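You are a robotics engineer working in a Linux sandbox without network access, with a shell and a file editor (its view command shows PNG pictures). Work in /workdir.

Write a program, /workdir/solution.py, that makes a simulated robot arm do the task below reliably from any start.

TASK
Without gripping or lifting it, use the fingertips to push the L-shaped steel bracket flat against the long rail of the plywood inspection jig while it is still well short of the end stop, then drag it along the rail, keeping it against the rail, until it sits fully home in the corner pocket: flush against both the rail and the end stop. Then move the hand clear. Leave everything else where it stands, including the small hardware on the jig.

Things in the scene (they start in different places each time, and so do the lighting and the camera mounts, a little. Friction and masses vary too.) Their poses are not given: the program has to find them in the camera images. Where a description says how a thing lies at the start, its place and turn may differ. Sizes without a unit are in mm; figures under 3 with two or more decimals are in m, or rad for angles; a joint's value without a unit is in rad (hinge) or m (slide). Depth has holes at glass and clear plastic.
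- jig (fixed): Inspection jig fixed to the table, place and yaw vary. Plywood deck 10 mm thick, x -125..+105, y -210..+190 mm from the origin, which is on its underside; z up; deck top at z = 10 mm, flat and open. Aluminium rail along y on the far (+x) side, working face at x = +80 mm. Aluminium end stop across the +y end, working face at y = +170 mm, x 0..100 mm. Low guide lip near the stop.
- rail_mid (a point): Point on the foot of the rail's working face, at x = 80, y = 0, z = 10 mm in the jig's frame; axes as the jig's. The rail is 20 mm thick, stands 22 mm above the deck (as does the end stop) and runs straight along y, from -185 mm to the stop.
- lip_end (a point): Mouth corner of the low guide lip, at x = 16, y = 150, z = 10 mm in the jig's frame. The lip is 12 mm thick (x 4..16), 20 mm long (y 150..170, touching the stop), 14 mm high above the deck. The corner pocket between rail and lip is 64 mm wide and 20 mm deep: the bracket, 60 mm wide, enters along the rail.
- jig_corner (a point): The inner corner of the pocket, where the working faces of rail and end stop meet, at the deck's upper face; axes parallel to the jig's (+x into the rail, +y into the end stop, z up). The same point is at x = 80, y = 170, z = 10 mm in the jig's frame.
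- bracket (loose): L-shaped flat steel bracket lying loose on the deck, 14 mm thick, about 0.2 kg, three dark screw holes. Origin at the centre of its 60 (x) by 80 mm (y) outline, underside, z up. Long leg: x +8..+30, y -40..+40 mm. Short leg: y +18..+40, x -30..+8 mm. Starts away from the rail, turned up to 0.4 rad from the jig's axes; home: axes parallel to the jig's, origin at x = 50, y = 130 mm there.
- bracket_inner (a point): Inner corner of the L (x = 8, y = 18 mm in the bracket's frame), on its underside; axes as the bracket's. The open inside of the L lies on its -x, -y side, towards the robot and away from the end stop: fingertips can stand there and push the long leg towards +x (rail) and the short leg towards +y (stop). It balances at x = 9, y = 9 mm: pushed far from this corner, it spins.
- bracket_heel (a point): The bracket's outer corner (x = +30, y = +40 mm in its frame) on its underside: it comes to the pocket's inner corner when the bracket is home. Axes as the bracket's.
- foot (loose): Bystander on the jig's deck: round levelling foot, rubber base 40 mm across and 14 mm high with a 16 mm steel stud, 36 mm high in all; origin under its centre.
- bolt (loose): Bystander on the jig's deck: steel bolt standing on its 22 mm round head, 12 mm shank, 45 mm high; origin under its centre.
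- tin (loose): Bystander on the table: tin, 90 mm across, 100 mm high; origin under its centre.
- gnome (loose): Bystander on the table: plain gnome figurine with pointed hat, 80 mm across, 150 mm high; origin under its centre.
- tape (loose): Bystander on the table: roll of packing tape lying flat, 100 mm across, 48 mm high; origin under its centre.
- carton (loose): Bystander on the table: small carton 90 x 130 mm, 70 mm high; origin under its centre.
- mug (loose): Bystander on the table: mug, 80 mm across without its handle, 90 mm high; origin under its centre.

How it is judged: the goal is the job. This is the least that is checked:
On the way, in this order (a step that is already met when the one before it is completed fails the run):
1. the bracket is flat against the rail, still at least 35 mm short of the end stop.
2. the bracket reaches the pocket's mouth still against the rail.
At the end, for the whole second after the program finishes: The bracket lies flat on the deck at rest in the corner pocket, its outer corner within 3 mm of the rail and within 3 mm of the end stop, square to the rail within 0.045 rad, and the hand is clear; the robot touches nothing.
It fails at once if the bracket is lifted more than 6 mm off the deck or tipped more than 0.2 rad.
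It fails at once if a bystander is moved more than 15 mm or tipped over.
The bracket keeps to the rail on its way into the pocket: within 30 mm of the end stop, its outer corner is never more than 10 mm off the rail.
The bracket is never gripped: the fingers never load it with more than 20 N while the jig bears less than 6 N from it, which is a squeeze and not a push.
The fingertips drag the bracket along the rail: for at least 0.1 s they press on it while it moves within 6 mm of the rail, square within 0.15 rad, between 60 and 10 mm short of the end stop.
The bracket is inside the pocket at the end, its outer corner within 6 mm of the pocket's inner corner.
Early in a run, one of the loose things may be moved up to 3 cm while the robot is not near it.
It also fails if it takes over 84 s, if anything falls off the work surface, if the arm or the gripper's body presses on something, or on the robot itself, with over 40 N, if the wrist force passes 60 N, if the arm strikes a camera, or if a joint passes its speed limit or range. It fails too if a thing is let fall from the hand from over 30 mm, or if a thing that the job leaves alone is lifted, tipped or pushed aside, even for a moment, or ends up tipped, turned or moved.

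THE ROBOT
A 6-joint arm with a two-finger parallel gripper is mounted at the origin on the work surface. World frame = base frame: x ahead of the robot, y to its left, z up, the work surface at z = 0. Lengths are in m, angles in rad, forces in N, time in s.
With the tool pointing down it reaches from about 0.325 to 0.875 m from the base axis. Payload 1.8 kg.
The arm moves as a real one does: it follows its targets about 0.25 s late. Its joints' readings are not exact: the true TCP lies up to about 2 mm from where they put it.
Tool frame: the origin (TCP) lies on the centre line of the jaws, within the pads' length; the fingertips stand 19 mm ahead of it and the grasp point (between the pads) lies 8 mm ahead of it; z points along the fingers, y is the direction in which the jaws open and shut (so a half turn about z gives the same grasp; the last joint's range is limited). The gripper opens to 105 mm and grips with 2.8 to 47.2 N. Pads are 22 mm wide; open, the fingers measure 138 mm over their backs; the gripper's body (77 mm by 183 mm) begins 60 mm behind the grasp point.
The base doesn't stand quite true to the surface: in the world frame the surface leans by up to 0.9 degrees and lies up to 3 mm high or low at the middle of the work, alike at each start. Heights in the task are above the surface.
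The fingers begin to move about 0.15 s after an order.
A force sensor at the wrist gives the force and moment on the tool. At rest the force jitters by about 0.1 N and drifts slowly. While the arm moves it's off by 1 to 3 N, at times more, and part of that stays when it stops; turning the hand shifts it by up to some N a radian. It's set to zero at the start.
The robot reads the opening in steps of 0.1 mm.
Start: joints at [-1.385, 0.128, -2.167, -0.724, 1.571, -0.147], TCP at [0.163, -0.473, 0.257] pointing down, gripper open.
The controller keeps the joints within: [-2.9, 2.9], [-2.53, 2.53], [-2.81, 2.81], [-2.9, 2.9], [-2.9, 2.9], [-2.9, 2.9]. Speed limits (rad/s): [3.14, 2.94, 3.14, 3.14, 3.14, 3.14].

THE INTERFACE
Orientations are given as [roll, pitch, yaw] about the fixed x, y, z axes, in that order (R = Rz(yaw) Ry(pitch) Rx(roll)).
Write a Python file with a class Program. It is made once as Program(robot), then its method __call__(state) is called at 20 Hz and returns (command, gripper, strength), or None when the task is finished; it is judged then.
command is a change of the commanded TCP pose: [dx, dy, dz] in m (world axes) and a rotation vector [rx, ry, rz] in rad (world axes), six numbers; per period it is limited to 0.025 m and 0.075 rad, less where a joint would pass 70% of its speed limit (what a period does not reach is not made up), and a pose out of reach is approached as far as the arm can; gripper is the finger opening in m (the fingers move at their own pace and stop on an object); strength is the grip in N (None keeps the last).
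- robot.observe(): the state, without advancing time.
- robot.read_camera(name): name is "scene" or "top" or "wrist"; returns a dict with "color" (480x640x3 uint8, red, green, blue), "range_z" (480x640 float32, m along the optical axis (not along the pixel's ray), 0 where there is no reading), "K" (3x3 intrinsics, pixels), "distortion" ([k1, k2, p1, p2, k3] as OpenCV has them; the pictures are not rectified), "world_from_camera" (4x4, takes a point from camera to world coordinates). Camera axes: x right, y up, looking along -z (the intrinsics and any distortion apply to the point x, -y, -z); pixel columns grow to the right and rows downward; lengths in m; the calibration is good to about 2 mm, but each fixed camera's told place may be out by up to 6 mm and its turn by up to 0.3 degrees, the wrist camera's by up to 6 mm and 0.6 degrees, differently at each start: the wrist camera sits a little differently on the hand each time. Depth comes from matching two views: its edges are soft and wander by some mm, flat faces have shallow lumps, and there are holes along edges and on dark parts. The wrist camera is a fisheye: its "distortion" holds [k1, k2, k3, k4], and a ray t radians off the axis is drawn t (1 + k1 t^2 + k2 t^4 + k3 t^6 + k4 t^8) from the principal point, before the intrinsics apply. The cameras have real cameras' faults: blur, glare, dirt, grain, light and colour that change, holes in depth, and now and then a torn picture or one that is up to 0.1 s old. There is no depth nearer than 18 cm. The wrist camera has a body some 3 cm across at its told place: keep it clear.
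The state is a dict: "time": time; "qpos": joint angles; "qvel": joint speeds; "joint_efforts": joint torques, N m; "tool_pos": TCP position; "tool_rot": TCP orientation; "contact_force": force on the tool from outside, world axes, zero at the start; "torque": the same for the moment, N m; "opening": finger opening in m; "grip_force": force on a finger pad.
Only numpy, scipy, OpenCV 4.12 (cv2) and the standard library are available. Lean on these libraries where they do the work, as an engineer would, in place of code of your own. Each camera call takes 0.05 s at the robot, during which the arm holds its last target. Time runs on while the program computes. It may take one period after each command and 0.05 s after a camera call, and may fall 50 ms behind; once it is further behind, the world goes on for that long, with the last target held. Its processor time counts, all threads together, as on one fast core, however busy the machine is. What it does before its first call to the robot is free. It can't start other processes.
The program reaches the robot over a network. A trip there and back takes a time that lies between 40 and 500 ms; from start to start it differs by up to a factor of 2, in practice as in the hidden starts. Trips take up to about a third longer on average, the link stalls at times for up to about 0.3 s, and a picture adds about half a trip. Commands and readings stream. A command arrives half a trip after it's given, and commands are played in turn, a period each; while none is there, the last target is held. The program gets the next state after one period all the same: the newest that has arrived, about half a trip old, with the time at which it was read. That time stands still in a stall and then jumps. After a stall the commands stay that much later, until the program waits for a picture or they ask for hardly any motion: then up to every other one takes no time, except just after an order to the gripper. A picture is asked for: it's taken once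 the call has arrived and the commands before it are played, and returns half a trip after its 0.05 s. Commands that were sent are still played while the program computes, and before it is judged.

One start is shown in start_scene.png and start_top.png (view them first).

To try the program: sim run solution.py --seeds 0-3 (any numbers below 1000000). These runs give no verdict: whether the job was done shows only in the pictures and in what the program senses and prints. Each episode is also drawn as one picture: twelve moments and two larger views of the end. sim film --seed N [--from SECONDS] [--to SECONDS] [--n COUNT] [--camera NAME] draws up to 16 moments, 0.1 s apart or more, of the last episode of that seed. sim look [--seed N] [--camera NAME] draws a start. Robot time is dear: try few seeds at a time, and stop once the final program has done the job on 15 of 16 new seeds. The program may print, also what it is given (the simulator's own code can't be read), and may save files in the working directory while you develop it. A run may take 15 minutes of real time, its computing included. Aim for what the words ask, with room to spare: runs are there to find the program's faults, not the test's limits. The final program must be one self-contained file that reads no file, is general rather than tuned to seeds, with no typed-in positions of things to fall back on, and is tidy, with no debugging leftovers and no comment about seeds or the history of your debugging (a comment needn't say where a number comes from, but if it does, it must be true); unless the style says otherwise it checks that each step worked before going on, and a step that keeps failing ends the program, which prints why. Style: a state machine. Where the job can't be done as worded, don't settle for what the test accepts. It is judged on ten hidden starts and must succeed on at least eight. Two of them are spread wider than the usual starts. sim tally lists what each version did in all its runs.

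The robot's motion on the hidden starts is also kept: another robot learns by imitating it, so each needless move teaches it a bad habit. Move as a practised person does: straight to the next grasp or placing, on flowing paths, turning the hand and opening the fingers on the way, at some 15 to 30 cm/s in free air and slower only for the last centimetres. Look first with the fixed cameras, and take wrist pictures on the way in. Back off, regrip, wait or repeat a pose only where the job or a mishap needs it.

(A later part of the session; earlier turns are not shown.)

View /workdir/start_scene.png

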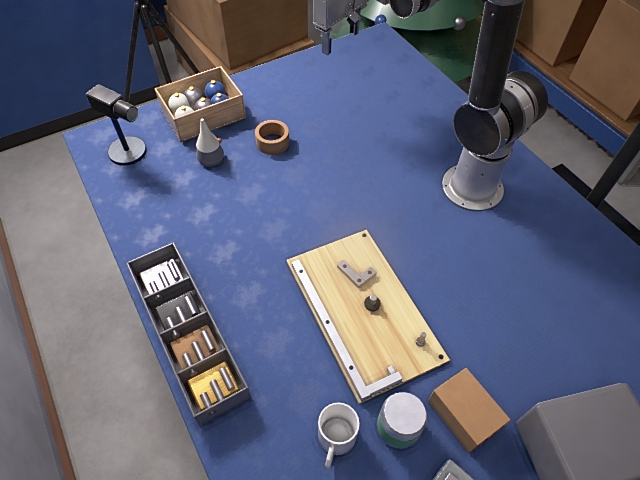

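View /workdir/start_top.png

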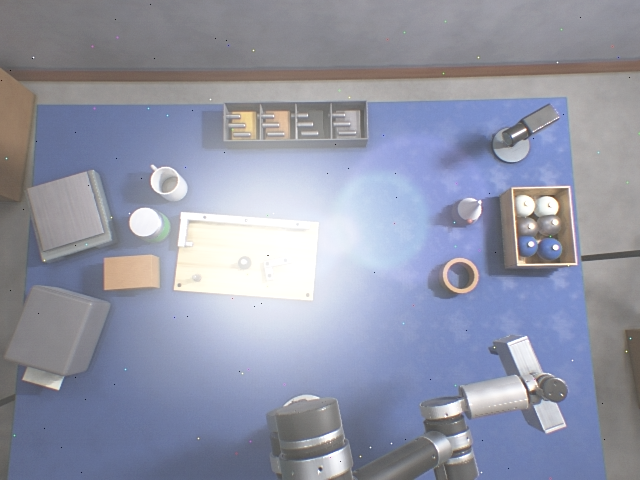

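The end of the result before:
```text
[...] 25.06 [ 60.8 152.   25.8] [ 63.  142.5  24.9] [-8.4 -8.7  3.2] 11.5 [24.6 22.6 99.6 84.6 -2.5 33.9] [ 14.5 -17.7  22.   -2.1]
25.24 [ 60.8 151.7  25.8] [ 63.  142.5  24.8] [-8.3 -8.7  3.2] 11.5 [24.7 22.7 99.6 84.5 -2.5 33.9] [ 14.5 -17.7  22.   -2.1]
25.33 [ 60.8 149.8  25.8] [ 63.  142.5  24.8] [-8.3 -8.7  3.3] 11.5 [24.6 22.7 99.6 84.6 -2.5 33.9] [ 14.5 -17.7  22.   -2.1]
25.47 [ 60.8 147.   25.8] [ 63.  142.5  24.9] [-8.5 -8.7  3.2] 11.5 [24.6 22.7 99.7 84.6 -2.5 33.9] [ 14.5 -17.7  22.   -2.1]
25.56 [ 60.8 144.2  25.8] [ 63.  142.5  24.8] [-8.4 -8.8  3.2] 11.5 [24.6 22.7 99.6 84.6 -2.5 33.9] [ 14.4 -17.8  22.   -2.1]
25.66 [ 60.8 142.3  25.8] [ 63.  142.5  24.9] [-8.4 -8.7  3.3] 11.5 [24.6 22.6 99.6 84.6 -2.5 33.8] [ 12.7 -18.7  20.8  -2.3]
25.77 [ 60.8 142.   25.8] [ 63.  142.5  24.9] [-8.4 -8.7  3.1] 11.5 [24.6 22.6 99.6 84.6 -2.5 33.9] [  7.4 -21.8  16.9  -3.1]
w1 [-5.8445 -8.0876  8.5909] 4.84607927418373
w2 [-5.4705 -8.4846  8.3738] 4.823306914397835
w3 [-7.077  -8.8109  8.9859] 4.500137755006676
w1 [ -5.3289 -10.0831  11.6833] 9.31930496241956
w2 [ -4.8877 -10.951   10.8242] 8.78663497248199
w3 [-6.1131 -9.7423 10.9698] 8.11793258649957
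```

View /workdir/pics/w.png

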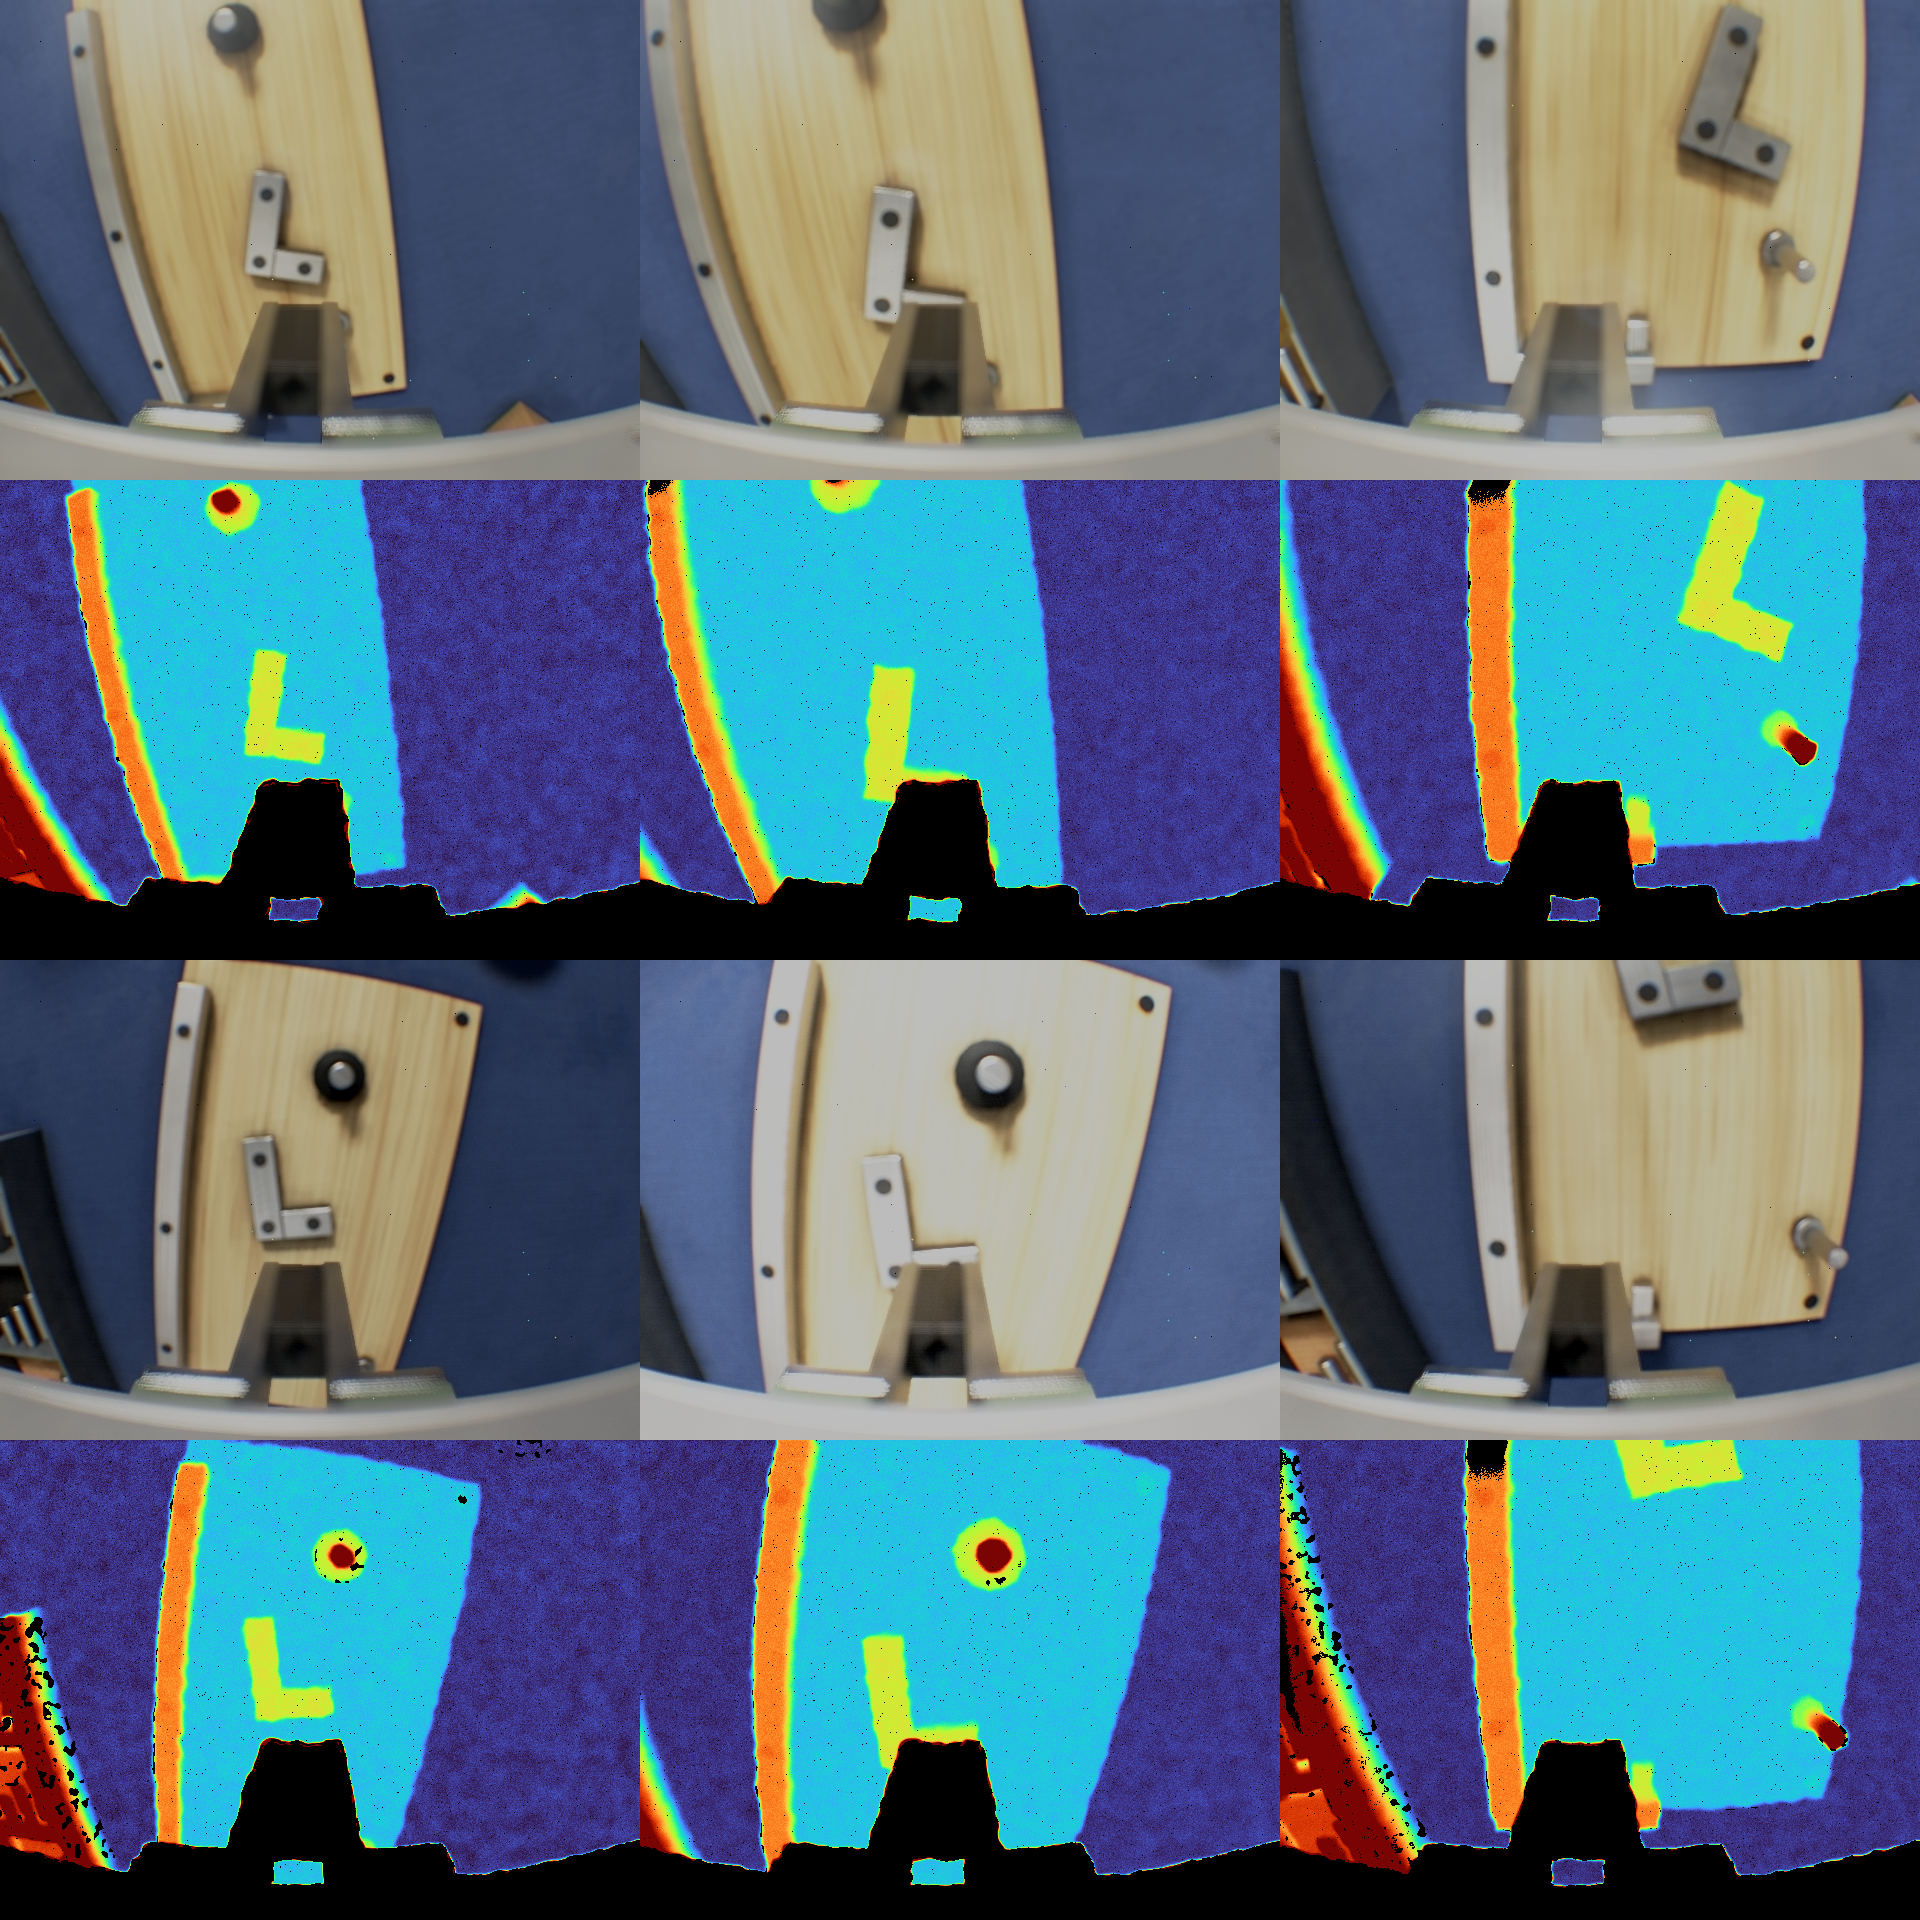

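```bash
cd /workdir; cat > solution.py <<'E'
"""Push an L-shaped bracket against the jig's rail, then drag it along the rail into the corner pocket.

The fingertips stand in the inner corner of the L with the jaws opening towards the rail. The jaws are
held a little open at their lowest strength, so that the leading finger yields like a constant-force
spring: it keeps the bracket on the rail, and the opening tells where the rail is.

States: survey > approach > inspect > descend > push > drag > release > withdraw > verify.
Planar poses are (x, y, yaw). Hand poses are (x, y, z, yaw) of the TCP, with the tool pointing down.
"""
from collections import Counter, deque, namedtuple

import cv2
import numpy as np
from scipy import ndimage
from scipy.interpolate import BPoly
from scipy.optimize import least_squares
from scipy.spatial import cKDTree
from scipy.spatial.transform import Rotation
from scipy.special import ndtr

MM = 0.001
PERIOD = 0.05
FEEDBACK_PERIODS = 8  # from giving a command to reading its effect
MAX_TRIES = 3

# Solids, each in its own frame, as boxes: x from, x to, y from, y to, height.
DECK = np.array([[-125, 105, -210, 190, 10]]) * MM
FENCES = np.array([[80, 100, -185, 170, 22], [0, 100, 170, 190, 22], [4, 16, 150, 170, 14]]) * MM
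JIG = np.vstack([DECK, FENCES])
BRACKET = np.array([[8, 30, -40, 40, 14], [-30, 8, 18, 40, 14]]) * MM
BRACKET_AND_FINGERS = np.vstack([BRACKET, np.array([-33, 8, -9, 18, 14]) * MM])
DECK_THICKNESS = DECK[0, 4]
INNER_CORNER = np.array([8, 18]) * MM
HEEL = np.array([30, 40]) * MM

# Places of the bracket's origin in the jig's frame.
HOME = np.array([50, 130]) * MM
MEET_RAIL_BETWEEN = np.array([-140, 75]) * MM  # wholly on the rail and well short of the stop

# The hand.
FINGERTIP = 19 * MM
FINGER_THICKNESS = 15.5 * MM
FINGER_WIDTH = 22 * MM
HAND_TURN = -np.pi / 2  # from the bracket's axes: jaws across the rail, camera trailing
# Edges of a finger's outline in the wrist picture: from, to, number of samples.
# In mm in the tool frame, but with y counted from the pad's face.
FINGER_EDGES = [((10.3, 15.0, 16), (10.3, 16.6, -35), 20), ((10.3, 11.0, 19), (10.3, 13.0, 19), 2),
                ((11.2, 2.0, 15), (11.2, 8.0, 15), 4), ((-11.2, 0.0, 14), (-11.2, 0.0, -24), 14),
                ((-11.2, 2.0, -26.7), (-11.2, 6.0, -26.7), 4), ((-10.3, 7.9, -33), (-10.3, 7.9, -39), 3)]

# The job. Heights are those of the fingertips above the deck.
VIEW_HEIGHT = 155 * MM
PUSH_HEIGHT = 6 * MM
LOWEST_HEIGHT = 2.5 * MM
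LANDING_GAP = 5 * MM
SPRING_OPENING = 18 * MM
SPRING_STRENGTH = 2.8
SPRING_YIELD = 3.5 * MM
CREEP_ZONE = 5 * MM
STOP_FORCE = 9.0
OVERLOAD_FORCE = 25.0
FREE_SPEED = 0.28
PUSH_SPEED = 0.07
DRAG_SPEED = 0.09
CONTACT_SPEED = 0.025
CREEP_SPEED = 0.006
FREE_ACCELERATION = 0.55
CONTACT_ACCELERATION = 0.12


class StepFailed(Exception):
    """A state's check did not hold."""


# ---------------------------------------------------------------- geometry

def turn(yaw):
    return np.array([[np.cos(yaw), -np.sin(yaw)], [np.sin(yaw), np.cos(yaw)]])


def from_frame(pose, xy):
    return np.asarray(xy) @ turn(pose[2]).T + pose[:2]


def to_frame(pose, xy):
    return (np.asarray(xy) - pose[:2]) @ turn(pose[2])


def plane_z(plane, xy):
    return np.asarray(xy) @ plane[:2] + plane[2]


def distance_to(solid, xy):
    """Distance of points from a solid's outline, negative inside it."""
    distances = []
    for x0, x1, y0, y1, _ in solid:
        dx = np.maximum(x0 - xy[..., 0], xy[..., 0] - x1)
        dy = np.maximum(y0 - xy[..., 1], xy[..., 1] - y1)
        distances.append(np.where((dx > 0) & (dy > 0), np.hypot(dx, dy), np.maximum(dx, dy)))
    return np.min(distances, axis=0)


def relief(solid, xy, blur):
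    """Heights of a solid as a depth camera with soft edges sees them."""
    x, y = xy[..., 0] / blur, xy[..., 1] / blur
    return blur * sum(height * (ndtr(x - x0) - ndtr(x - x1)) * (ndtr(y - y0) - ndtr(y - y1))
                      for x0, x1, y0, y1, height in solid / blur)


def bezier(*poses):
    return BPoly(np.array(poses)[:, None], [0, 1])(np.linspace(0, 1, 200))


def timed(path, top_speed, end_speed, acceleration):
    """Hand poses along a path, one a period, from rest to rest and at end_speed for the last 10 mm."""
    steps = np.linalg.norm(np.diff(path, axis=0) * [1, 1, 1, 0.15], axis=1) + 1e-9
    done = np.r_[0, np.cumsum(steps)]
    left = done[-1] - done
    speed = np.sqrt(np.minimum(2 * acceleration * np.minimum(done, left),
                               end_speed ** 2 + 2 * acceleration * np.maximum(left - 10 * MM, 0)))
    speed = np.minimum(speed, top_speed)
    times = np.r_[0, np.cumsum(2 * steps / (speed[:-1] + speed[1:]))]
    ticks = np.linspace(0, times[-1], int(times[-1] / PERIOD) + 2)[1:]
    return np.column_stack([np.interp(ticks, times, column) for column in path.T])


# ---------------------------------------------------------------- perception

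# The jig's pose and the deck's plane are in the world; the rest is in the jig's frame.
View = namedtuple("View", "jig deck bracket hardware seen")


def point_cloud(picture, mount=None):
    """World points of a picture, less those on depth jumps. Wrist pictures need the mount's correction."""
    depth = cv2.medianBlur(picture["range_z"], 3)
    jump = cv2.morphologyEx(depth, cv2.MORPH_GRADIENT, np.ones((3, 3), np.uint8))
    rows, cols = 2 * np.array(np.nonzero((jump < 0.03 * depth)[::2, ::2]))
    if len(rows) < 1000:
        raise StepFailed("the picture has no depth")
    lens, pose = cv2, picture["world_from_camera"]
    if mount is not None:
        lens, pose = cv2.fisheye, pose @ mount
    pixels = np.column_stack([cols, rows]).astype(float)[:, None]
    rays = lens.undistortPoints(pixels, picture["K"], np.asarray(picture["distortion"], float))[:, 0]
    points = np.column_stack([rays[:, 0], -rays[:, 1], -np.ones(len(rays))]) * depth[rows, cols, None]
    return points @ pose[:3, :3].T + pose[:3, 3]


def fit_plane(points, bands):
    """The dominant level plane z = a x + b y + c, fitted within ever narrower bands."""
    if len(points) < 200:
        raise StepFailed("too little of the surface is in view")
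    points = points[::max(1, len(points) // 4000)]
    terms = np.column_stack([points[:, :2], np.ones(len(points))])
    plane = np.array([0, 0, np.median(points[:, 2])])
    for band in bands:
        near = abs(points[:, 2] - terms @ plane) < band
        plane = np.linalg.lstsq(terms[near], points[near, 2], rcond=None)[0]
    return plane


def search_pose(solid, xy, heights, yaws, cell):
    """The grid pose at which a solid, with a flat margin around it, best matches the heights."""
    margin = 20 * MM
    reach = int((np.hypot(abs(solid[:, :2]).max(), abs(solid[:, 2:4]).max()) + margin) / cell)
    origin = xy.min(axis=0)
    index = np.rint((xy - origin) / cell).astype(int)
    shape = index.max(axis=0) + 1
    flat = np.ravel_multi_index(index.T, shape)
    total, count = (cv2.GaussianBlur(np.bincount(flat, weights, shape.prod()).reshape(shape), (0, 0), 0.7)
                    for weights in (heights / MM, np.ones(len(flat))))
    image = np.pad(total / np.maximum(count, 1e-3), reach).astype(np.float32)
    grid = np.moveaxis(np.mgrid[-reach:reach + 1, -reach:reach + 1], 0, -1) * cell
    model = np.dstack([relief(solid, grid, cell) / MM, distance_to(solid, grid) < margin]).astype(np.float32)
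    matches = []
    for yaw in yaws:
        rotation = cv2.getRotationMatrix2D((reach, reach), np.degrees(yaw), 1)
        template, mask = cv2.split(cv2.warpAffine(model, rotation, model.shape[:2]))
        cost, _, (col, row), _ = cv2.minMaxLoc(cv2.matchTemplate(image, template, cv2.TM_SQDIFF, mask=mask))
        matches.append((cost / (mask ** 2).sum(), origin[0] + row * cell, origin[1] + col * cell, yaw))
    return np.array(min(matches)[1:])


def refine_pose(name, solid, xy, heights, guess, blur):
    """Least-squares pose of a solid near a guess. Fails if the solid does not explain the heights."""
    near = np.flatnonzero(distance_to(solid, to_frame(guess, xy)) < 15 * MM)
    if len(near) < 50:
        raise StepFailed(f"the {name} is not in view")
    near = near[::max(1, len(near) // 5000)]
    xy, heights = xy[near], heights[near]
    unit = np.array([MM, MM, 0.01])

    def misfit(change):
        return relief(solid, to_frame(guess + change * unit, xy), blur) - heights

    fit = least_squares(lambda change: np.r_[misfit(change) / (3 * MM), 0.2 * change], np.zeros(3),
                        loss="soft_l1", ftol=1e-4, max_nfev=20)
    if np.mean(misfit(fit.x) ** 2) > 0.6 * np.var(heights):
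        raise StepFailed(f"nothing in view matches the {name}")
    return guess + fit.x * unit


def read_deck(xy, heights, jig, deck, blur):
    """Find the bracket and the small hardware among points whose heights are counted from the deck."""
    local = to_frame(jig, xy)
    from_fences = distance_to(FENCES, local)
    free = (distance_to(DECK, local) < 0) & (from_fences > 2 * blur)
    local, heights, from_fences = local[free], heights[free], from_fences[free]
    bracket = search_pose(BRACKET, local, heights, np.linspace(-0.9, 0.9, 13), 5 * MM)
    bracket = refine_pose("bracket", BRACKET, local, heights, bracket, blur)
    apart = np.minimum(from_fences, distance_to(BRACKET, to_frame(bracket, local))) > 5 * MM + 2 * blur
    return View(jig, deck, bracket, local[apart & (heights > 11 * MM)], local)


def fixed_view(picture):
    """Search the whole work area in a fixed camera's picture."""
    points = point_cloud(picture)
    x, y, z = points.T
    points = points[(x > 0.15) & (abs(y) < 0.65) & (np.hypot(x, y) < 1.0) & (z > -0.04) & (z < 0.2)]
    table = fit_plane(points, np.array([20, 10, 6, 5]) * MM)
    xy = points[:, :2]
    heights = np.clip(points[:, 2] - plane_z(table, xy), -5 * MM, 35 * MM)
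    jig = search_pose(JIG, xy, heights, np.linspace(-0.9, 0.9, 25), 10 * MM)
    jig = refine_pose("jig", JIG, xy, heights, jig, 6 * MM)
    level = np.median(heights[distance_to(DECK, to_frame(jig, xy)) < 0])
    return read_deck(xy, heights - level, jig, table + [0, 0, level], 6 * MM)


def wrist_view(picture, mount, jig):
    """Measure a roughly known jig, and what lies on it, in a wrist picture."""
    points = point_cloud(picture, mount)
    outside = distance_to(DECK, to_frame(jig, points[:, :2]))
    deck = fit_plane(points[outside < 0], np.array([8, 4, 2, 2]) * MM)
    heights = points[:, 2] - plane_z(deck, points[:, :2])
    keep = (outside < 30 * MM) & (heights < 50 * MM)
    xy, heights = points[keep, :2], heights[keep]
    for blur in (5 * MM, 1.5 * MM):
        jig = refine_pose("jig", JIG, xy, np.minimum(heights + DECK_THICKNESS, 35 * MM), jig, blur)
    return read_deck(xy, heights, jig, deck, 1.5 * MM)


def calibrate_mount(picture, state):
    """The wrist camera's true pose in its told frame, from the outline of the open fingers in its depth."""
    edge = np.vstack([np.linspace(*line) for line in FINGER_EDGES]) * MM + [0, state["opening"] / 2, 0]
    outline = Rotation.from_euler("xyz", state["tool_rot"]).apply(np.vstack([edge, edge * [1, -1, 1]]))
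    told = picture["world_from_camera"]
    outline = (outline + state["tool_pos"] - told[:3, 3]) @ told[:3, :3]
    hand = cv2.medianBlur((picture["range_z"] < 0.22).astype(np.uint8), 5)
    outside = cv2.distanceTransform(1 - hand, cv2.DIST_L2, 5) - cv2.distanceTransform(hand, cv2.DIST_L2, 5)
    outside = cv2.GaussianBlur(outside, (0, 0), 1).astype(float)

    def mount(unknowns):
        matrix = np.eye(4)
        matrix[:3, 3] = unknowns[:3] * 3 * MM
        matrix[:3, :3] = Rotation.from_rotvec(unknowns[3:6] * 0.003).as_matrix()
        return matrix

    def residuals(unknowns):
        matrix, halo = mount(unknowns), unknowns[6]
        seen = (outline - matrix[:3, 3]) @ matrix[:3, :3] * [1, -1, -1]
        pixels = cv2.fisheye.distortPoints((seen[:, :2] / seen[:, 2:])[None], picture["K"],
                                           np.asarray(picture["distortion"], float))[0]
        return np.r_[ndimage.map_coordinates(outside, pixels.T[::-1], order=1, mode="nearest") + halo, unknowns[:6]]

    fit = least_squares(residuals, np.zeros(7), loss="soft_l1", ftol=1e-5, max_nfev=50)
    if np.median(abs(fit.fun)) > 2 or np.linalg.norm(mount(fit.x)[:3, 3]) > 12 * MM:
        raise StepFailed("the fingers' outline does not show in the wrist picture")
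    return mount(fit.x)


# ---------------------------------------------------------------- planning

def clearance(poses, hardware):
    """Least gap between the small hardware and the bracket with the fingers in it, over some poses."""
    strays = 3
    if len(hardware) <= strays:
        return np.inf
    gaps = distance_to(BRACKET_AND_FINGERS, np.array([to_frame(pose, hardware) for pose in poses]))
    return np.sort(gaps.min(axis=0))[strays]


def plan_push(bracket, hardware):
    """Poses of the bracket on its way to the rail, squaring up as it goes and avoiding the hardware."""
    travel = max(HOME[0] - bracket[0], 0)
    options = []
    for slope in np.linspace(-0.6, 0.6, 13):
        end = np.array([HOME[0], bracket[1] + slope * travel, 0])
        poses = np.linspace(bracket, end, 100)
        poses[:, 2] = np.interp(np.linspace(0, 1, 100), [0, 0.8], [bracket[2], 0])
        gap = clearance(poses[::9], hardware)
        cost = (3 * max(20 * MM - gap, 0) + abs(end[1] - np.clip(end[1], *MEET_RAIL_BETWEEN))
                + 5 * MM * abs(slope - 0.1))
        options.append((cost, gap, poses))
    _, gap, poses = min(options, key=lambda option: option[0])
    if min(gap, clearance(np.linspace(poses[-1], [*HOME, 0], 20), hardware)) < -3 * MM:
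        raise StepFailed("small hardware stands in the bracket's way")
    return poses


def seat(opening):
    """Where the TCP is, in the bracket's frame, with the fingertips in the inner corner of the L."""
    return INNER_CORNER - [FINGER_THICKNESS + opening / 2, FINGER_WIDTH / 2]


# ---------------------------------------------------------------- the state machine

class Program:
    """Each state is a generator: it yields a command a period, and returns the next state or fails."""

    def __init__(self, robot):
        cv2.setNumThreads(1)
        self.robot = robot
        self.state = robot.observe()
        self.stalled = False
        self.target = np.r_[self.state["tool_pos"], self.state["tool_rot"][2]]
        self.opening = self.state["opening"]
        self.forces = deque(maxlen=5)
        self.force_zero = np.zeros(3)
        self.mount = self.view = self.route = None
        self.machine = self.run()

    def __call__(self, state):
        self.stalled = state["time"] == self.state["time"]
        self.state = state
        self.forces.append(state["contact_force"])
        return next(self.machine, None)

    def run(self):
        on_failure = {self.survey: self.survey, self.approach: self.approach, self.inspect: self.inspect,
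                      self.descend: self.back_out, self.push: self.back_out, self.drag: self.back_out,
                      self.release: self.release, self.withdraw: self.withdraw, self.verify: self.inspect,
                      self.back_out: self.back_out}
        failures = Counter()
        step = self.survey
        while step:
            try:
                step = yield from step()
            except StepFailed as reason:
                failures[step] += 1
                print(f"{step.__name__} failed: {reason}")
                if failures[step] == MAX_TRIES:
                    print(f"giving up after {MAX_TRIES} tries")
                    return
                step = on_failure[step]

    # ---- states

    def survey(self):
        """Find the jig and the bracket with the fixed cameras, and calibrate the wrist camera."""
        yield self.command(self.target)
        if self.mount is None:
            self.mount = calibrate_mount(self.robot.read_camera("wrist"), self.state)
        views = []
        for camera in ("scene", "top"):
            try:
                views.append(fixed_view(self.robot.read_camera(camera)))
            except StepFailed as reason:
                print(f"{camera} camera: {reason}")
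        if not views:
            raise StepFailed("neither fixed camera shows the jig with the bracket")
        if np.linalg.norm(views[0].jig[:2] - views[-1].jig[:2]) > 40 * MM:
            raise StepFailed("the fixed cameras disagree on where the jig is")
        self.view = views[0]._replace(jig=np.mean([view.jig for view in views], axis=0),
                                      deck=np.mean([view.deck for view in views], axis=0))
        return self.approach

    def approach(self):
        """Fly to above the inside of the L, shutting the fingers on the way."""
        self.opening = 0.0
        goal = self.hand_pose(self.view.bracket, seat(0) - LANDING_GAP, VIEW_HEIGHT)
        over = goal + 0.15 * (self.target - goal)
        over[2] = max(self.target[2], goal[2])
        yield from self.fly(bezier(self.target, over, goal))
        return self.inspect

    def inspect(self):
        """Measure everything from close by and plan the push."""
        view = yield from self.look()
        hidden = cKDTree(view.seen[::3]).query(self.view.hardware)[0] > 8 * MM
        self.view = view._replace(hardware=np.vstack([view.hardware, self.view.hardware[hidden]]))
        self.route = plan_push(self.view.bracket, self.view.hardware)
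        return self.descend

    def descend(self):
        """Lower the shut fingertips into the inside of the L, clear of both legs."""
        self.zero_force()
        goal = self.hand_pose(self.view.bracket, seat(0) - LANDING_GAP, PUSH_HEIGHT)
        over = goal + [0, 0, VIEW_HEIGHT / 2, 0]
        for pose in timed(bezier(self.target, over, over, goal), FREE_SPEED, 2 * CONTACT_SPEED, FREE_ACCELERATION):
            self.check_force(STOP_FORCE)
            yield self.command(pose)
        yield from self.hold_until(lambda: self.fingertips()[2] < PUSH_HEIGHT + 5 * MM,
                                   "the fingertips did not get down beside the bracket")
        self.check_force(STOP_FORCE)
        return self.push

    def push(self):
        """Nestle into the inner corner and push the bracket until the rail presses the leading finger back."""
        self.zero_force()
        shares = np.linspace(0, 1, len(self.route))
        openings = SPRING_OPENING * np.minimum(1.5 * shares, 1)
        carry = np.array([self.hand_pose(pose, seat(opening), PUSH_HEIGHT)
                          for pose, opening in zip(self.route, openings)])
        pressed = self.hand_pose(self.route[-1], seat(SPRING_OPENING - 2 * SPRING_YIELD), PUSH_HEIGHT)
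        return self.drag

    def drag(self):
        """Slide along the rail, steering by the finger's yield, until the end stop pushes back."""
        goal = HOME[1] + seat(0)[1]
        place = to_frame(self.view.jig, self.target[:2])
        height, speed = PUSH_HEIGHT, 0.0
        under_way = deque(maxlen=FEEDBACK_PERIODS)
        while -self.force()[1] < STOP_FORCE:
            self.check_force(OVERLOAD_FORCE)
            _, along, above = self.fingertips()
            if along > goal + 20 * MM or place[1] > goal + 40 * MM:
                raise StepFailed("the bracket did not meet the end stop")
            if abs(self.rail_gap()) > 6 * MM:
                raise StepFailed("the fingers lost the bracket or the rail")
            to_go = goal - CREEP_ZONE - along - sum(under_way)
            speed = min(speed + CONTACT_ACCELERATION * PERIOD, DRAG_SPEED, CREEP_SPEED + max(to_go, 0) / 0.35)
            if not (self.stalled and to_go < 10 * MM):
                under_way.append(speed * PERIOD)
                place += PERIOD * np.array([1.2 * (SPRING_YIELD - self.finger_yield()), speed])
                # A rising finger would take the bracket with it, so it rises only to keep off the deck.
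                height += PERIOD * 1.2 * (np.clip(above, LOWEST_HEIGHT, PUSH_HEIGHT) - above)
            yield self.command(self.hand_pose(np.r_[place, 0], [0, 0], height))
        short = goal - self.fingertips()[1]
        if short > 12 * MM:
            raise StepFailed(f"the bracket jammed {short / MM:.0f} mm short of the end stop")
        return self.release

    def release(self):
        """Let go of the seated bracket."""
        yield from self.let_go()
        return self.withdraw

    def withdraw(self):
        """Lift the hand clear."""
        yield from self.rise()
        return self.verify

    def verify(self):
        """See that the bracket has stayed home."""
        view = yield from self.look()
        gaps = HOME + HEEL - from_frame(view.bracket, HEEL)
        report = (f"{gaps[0] / MM:.1f} mm from the rail, {gaps[1] / MM:.1f} mm from the stop, "
                  f"turned {view.bracket[2]:.3f} rad")
        if gaps.max() > 2.2 * MM or abs(view.bracket[2]) > 0.04:
            raise StepFailed(f"the bracket lies {report}")
        print(f"the bracket is home: {report}")
        return None

    def back_out(self):
        """After a mishap, get clear of the bracket for another look."""
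        yield from self.let_go()
        yield from self.rise()
        return self.inspect

    # ---- motions

    def command(self, pose):
        change = pose - self.target
        self.target = pose
        return np.r_[change[:3], 0, 0, change[3]], self.opening, SPRING_STRENGTH

    def hold_until(self, condition, failure):
        for _ in range(round(2.0 / PERIOD)):
            if condition():
                return
            yield self.command(self.target)
        raise StepFailed(failure)

    def fly(self, path):
        for pose in timed(path, FREE_SPEED, FREE_SPEED, FREE_ACCELERATION):
            yield self.command(pose)
        yield from self.hold_until(lambda: np.linalg.norm(self.state["tool_pos"] - self.target[:3]) < 8 * MM,
                                   "the hand did not arrive")

    def look(self):
        yield self.command(self.target)
        return wrist_view(self.robot.read_camera("wrist"), self.mount, self.view.jig)

    def let_go(self):
        """Unload both legs together: a finger that slides while it presses on either would drag the bracket."""
        back = np.r_[turn(self.view.jig[2]) @ [0, -1], 0, 0]
        for step in np.r_[np.full(4, 1.5), np.full(40, 0.35)] * MM:
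            if -self.force()[1] < 7.0:
                break
            yield self.command(self.target + step * back)
        opening = self.state["opening"]
        for closing in np.array([0.6, 1.2, 2, 3.5, 6, 10, 18]) * MM:
            self.opening = max(opening - closing, 0.0)
            yield self.command(self.target + 0.5 * MM * back)
        yield from self.hold_until(lambda: self.state["opening"] < max(opening - 2 * MM, 2 * MM),
                                   "the fingers did not come off the bracket")

    def rise(self):
        top = self.target.copy()
        top[2] = plane_z(self.view.deck, top[:2]) + VIEW_HEIGHT + FINGERTIP
        yield from self.fly(bezier(self.target, top))

    def hand_pose(self, bracket, offset, height):
        """The hand's pose in the world for a bracket pose on the jig and a place in the bracket's frame."""
        xy = from_frame(self.view.jig, from_frame(bracket, offset))
        return np.r_[xy, plane_z(self.view.deck, xy) + height + FINGERTIP, self.view.jig[2] + bracket[2] + HAND_TURN]

    # ---- sensing, in the jig's frame

    def fingertips(self):
        xy, z = self.state["tool_pos"][:2], self.state["tool_pos"][2]
        return np.r_[to_frame(self.view.jig, xy), z - FINGERTIP - plane_z(self.view.deck, xy)]

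    def finger_yield(self):
        return (SPRING_OPENING - self.state["opening"]) / 2

    def rail_gap(self):
        """The gap between the rail and a bracket that lies against the leading finger."""
        return HOME[0] + seat(self.state["opening"])[0] - self.fingertips()[0]

    def zero_force(self):
        self.force_zero = np.median(self.forces, axis=0)

    def force(self):
        force = self.state["contact_force"] - self.force_zero
        return np.r_[force[:2] @ turn(self.view.jig[2]), force[2]]

    def check_force(self, limit):
        load = np.linalg.norm(self.force())
        if load > limit:
            raise StepFailed(f"the hand met {load:.0f} N")
E
python3 - <<'E'
s=open('/workdir/solution.py').read()
a=s.index("        shares = np.linspace(0, 1, len(self.route))");b=s.index("        return self.drag\n")
s=s[:a]+'''        openings = np.interp(np.linspace(0, 1, len(self.route)), [0, 0.75], [0, SPRING_OPENING])
        carry = [np.r_[self.hand_pose(pose, seat(opening), PUSH_HEIGHT), opening]
                 for pose, opening in zip(self.route, openings)]
        pressed = self.hand_pose(self.route[-1], seat(SPRING_OPENING - 2 * SPRING_YIELD), PUSH_HEIGHT)
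        path = np.vstack([np.linspace(np.r_[self.target, 0], carry[0], 20), carry,
                          np.linspace(carry[-1], np.r_[pressed, SPRING_OPENING], 20)])
        for point in timed(path, PUSH_SPEED, CONTACT_SPEED, CONTACT_ACCELERATION):
            self.check_force(OVERLOAD_FORCE)
            self.opening = point[4]
            yield self.command(point[:4])
        yield from self.hold_until(lambda: self.finger_yield() > 0.5 * MM and -self.force()[0] > SPRING_STRENGTH,
                                   "the bracket did not meet the rail", drift=[CREEP_SPEED / 2, 0])
        if abs(self.rail_gap()) > 4 * MM:
            raise StepFailed("the bracket does not lie flat against the rail")
'''+s[b:]
s=s.replace("np.diff(path, axis=0) * [1, 1, 1, 0.15]","np.diff(path[:, :4], axis=0) * [1, 1, 1, 0.15]")
s=s.replace('''    def hold_until(self, condition, failure):
''','''    def hold_until(self, condition, failure, drift=(0, 0)):
        """Keep the target, or let it drift at a velocity in the jig's axes, until the condition holds."""
        step = np.r_[turn(self.view.jig[2]) @ drift, 0, 0] * PERIOD
''').replace('''                return
            yield self.command(self.target)
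''','''                return
            yield self.command(self.target + step)
''')
open('/workdir/solution.py','w').write(s)
E
cat > devtail.py <<'E'

import pickle as _pk, os as _os
class _Rob:
    def __init__(s,r): s.r=r; s.pics=[]
    def observe(s): return s.r.observe()
    def read_camera(s,n):
        c=s.r.read_camera(n); s.pics.append((n,c,s.r.observe())); return c
_Base=Program
class Program(_Base):
    def __init__(s,r):
        super().__init__(_Rob(r)); s.log=[]; s.id=None; s.np=0; s.nl=0
    def __call__(s,st):
        c=super().__call__(st)
        g=s.machine.gi_yieldfrom; name=g.__name__ if g else 'end'
        if s.view is not None:
            if s.id is None: s.id='%s_%05d'%(_TAG,s.view.jig[0]*1e5); print('id',s.id)
            cmd=np.r_[to_frame(s.view.jig,s.target[:2]),s.target[2]-FINGERTIP-plane_z(s.view.deck,s.target[:2])]
            s.log.append((name,st,cmd,s.fingertips(),s.force(),s.opening,s.rail_gap(),s.view.jig))
        if s.id and (c is None or len(s.log)-s.nl>=4):
            with open('data/%s.pkl'%s.id,'ab') as f: _pk.dump((s.log[s.nl:],s.robot.pics[s.np:]),f)
            s.nl=len(s.log); s.np=len(s.robot.pics)
        return c
E
cat > go.sh <<'E'
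#!/bin/bash
(cat solution.py; echo "_TAG='$1'"; cat devtail.py) > dev.py; sim run dev.py --seeds $2
E
cat > lg.py <<'E'
import pickle,sys,glob,numpy as np
def load(f):
    L,P=[],[]
    with open(f,'rb') as h:
        while True:
            try:l,p=pickle.load(h)
            except EOFError:break
            L+=l;P+=p
    return L,P
if __name__=='__main__':
  np.set_printoptions(formatter={'float':'{:6.1f}'.format})
  for f in sorted(glob.glob('data/%s*.pkl'%sys.argv[1])):
    L,P=load(f);print(f)
    for i,(n,st,cmd,tip,F,op,gap,j) in enumerate(L):
        if n in sys.argv[2] and (i%int(sys.argv[3])==0):
            print('%-8s%5.2f'%(n,st['time']),cmd*1e3,tip*1e3,F,'op %4.1f %4.1f gap %4.1f yaw %.3f j1 %.0f'%(op*1e3,st['opening']*1e3,gap*1e3,st['tool_rot'][2]+np.pi/2-j[2],st['joint_efforts'][0]))
E
chmod +x go.sh; ./go.sh a 0,8; python3 lg.py a push,drag,release,withdraw 3
```

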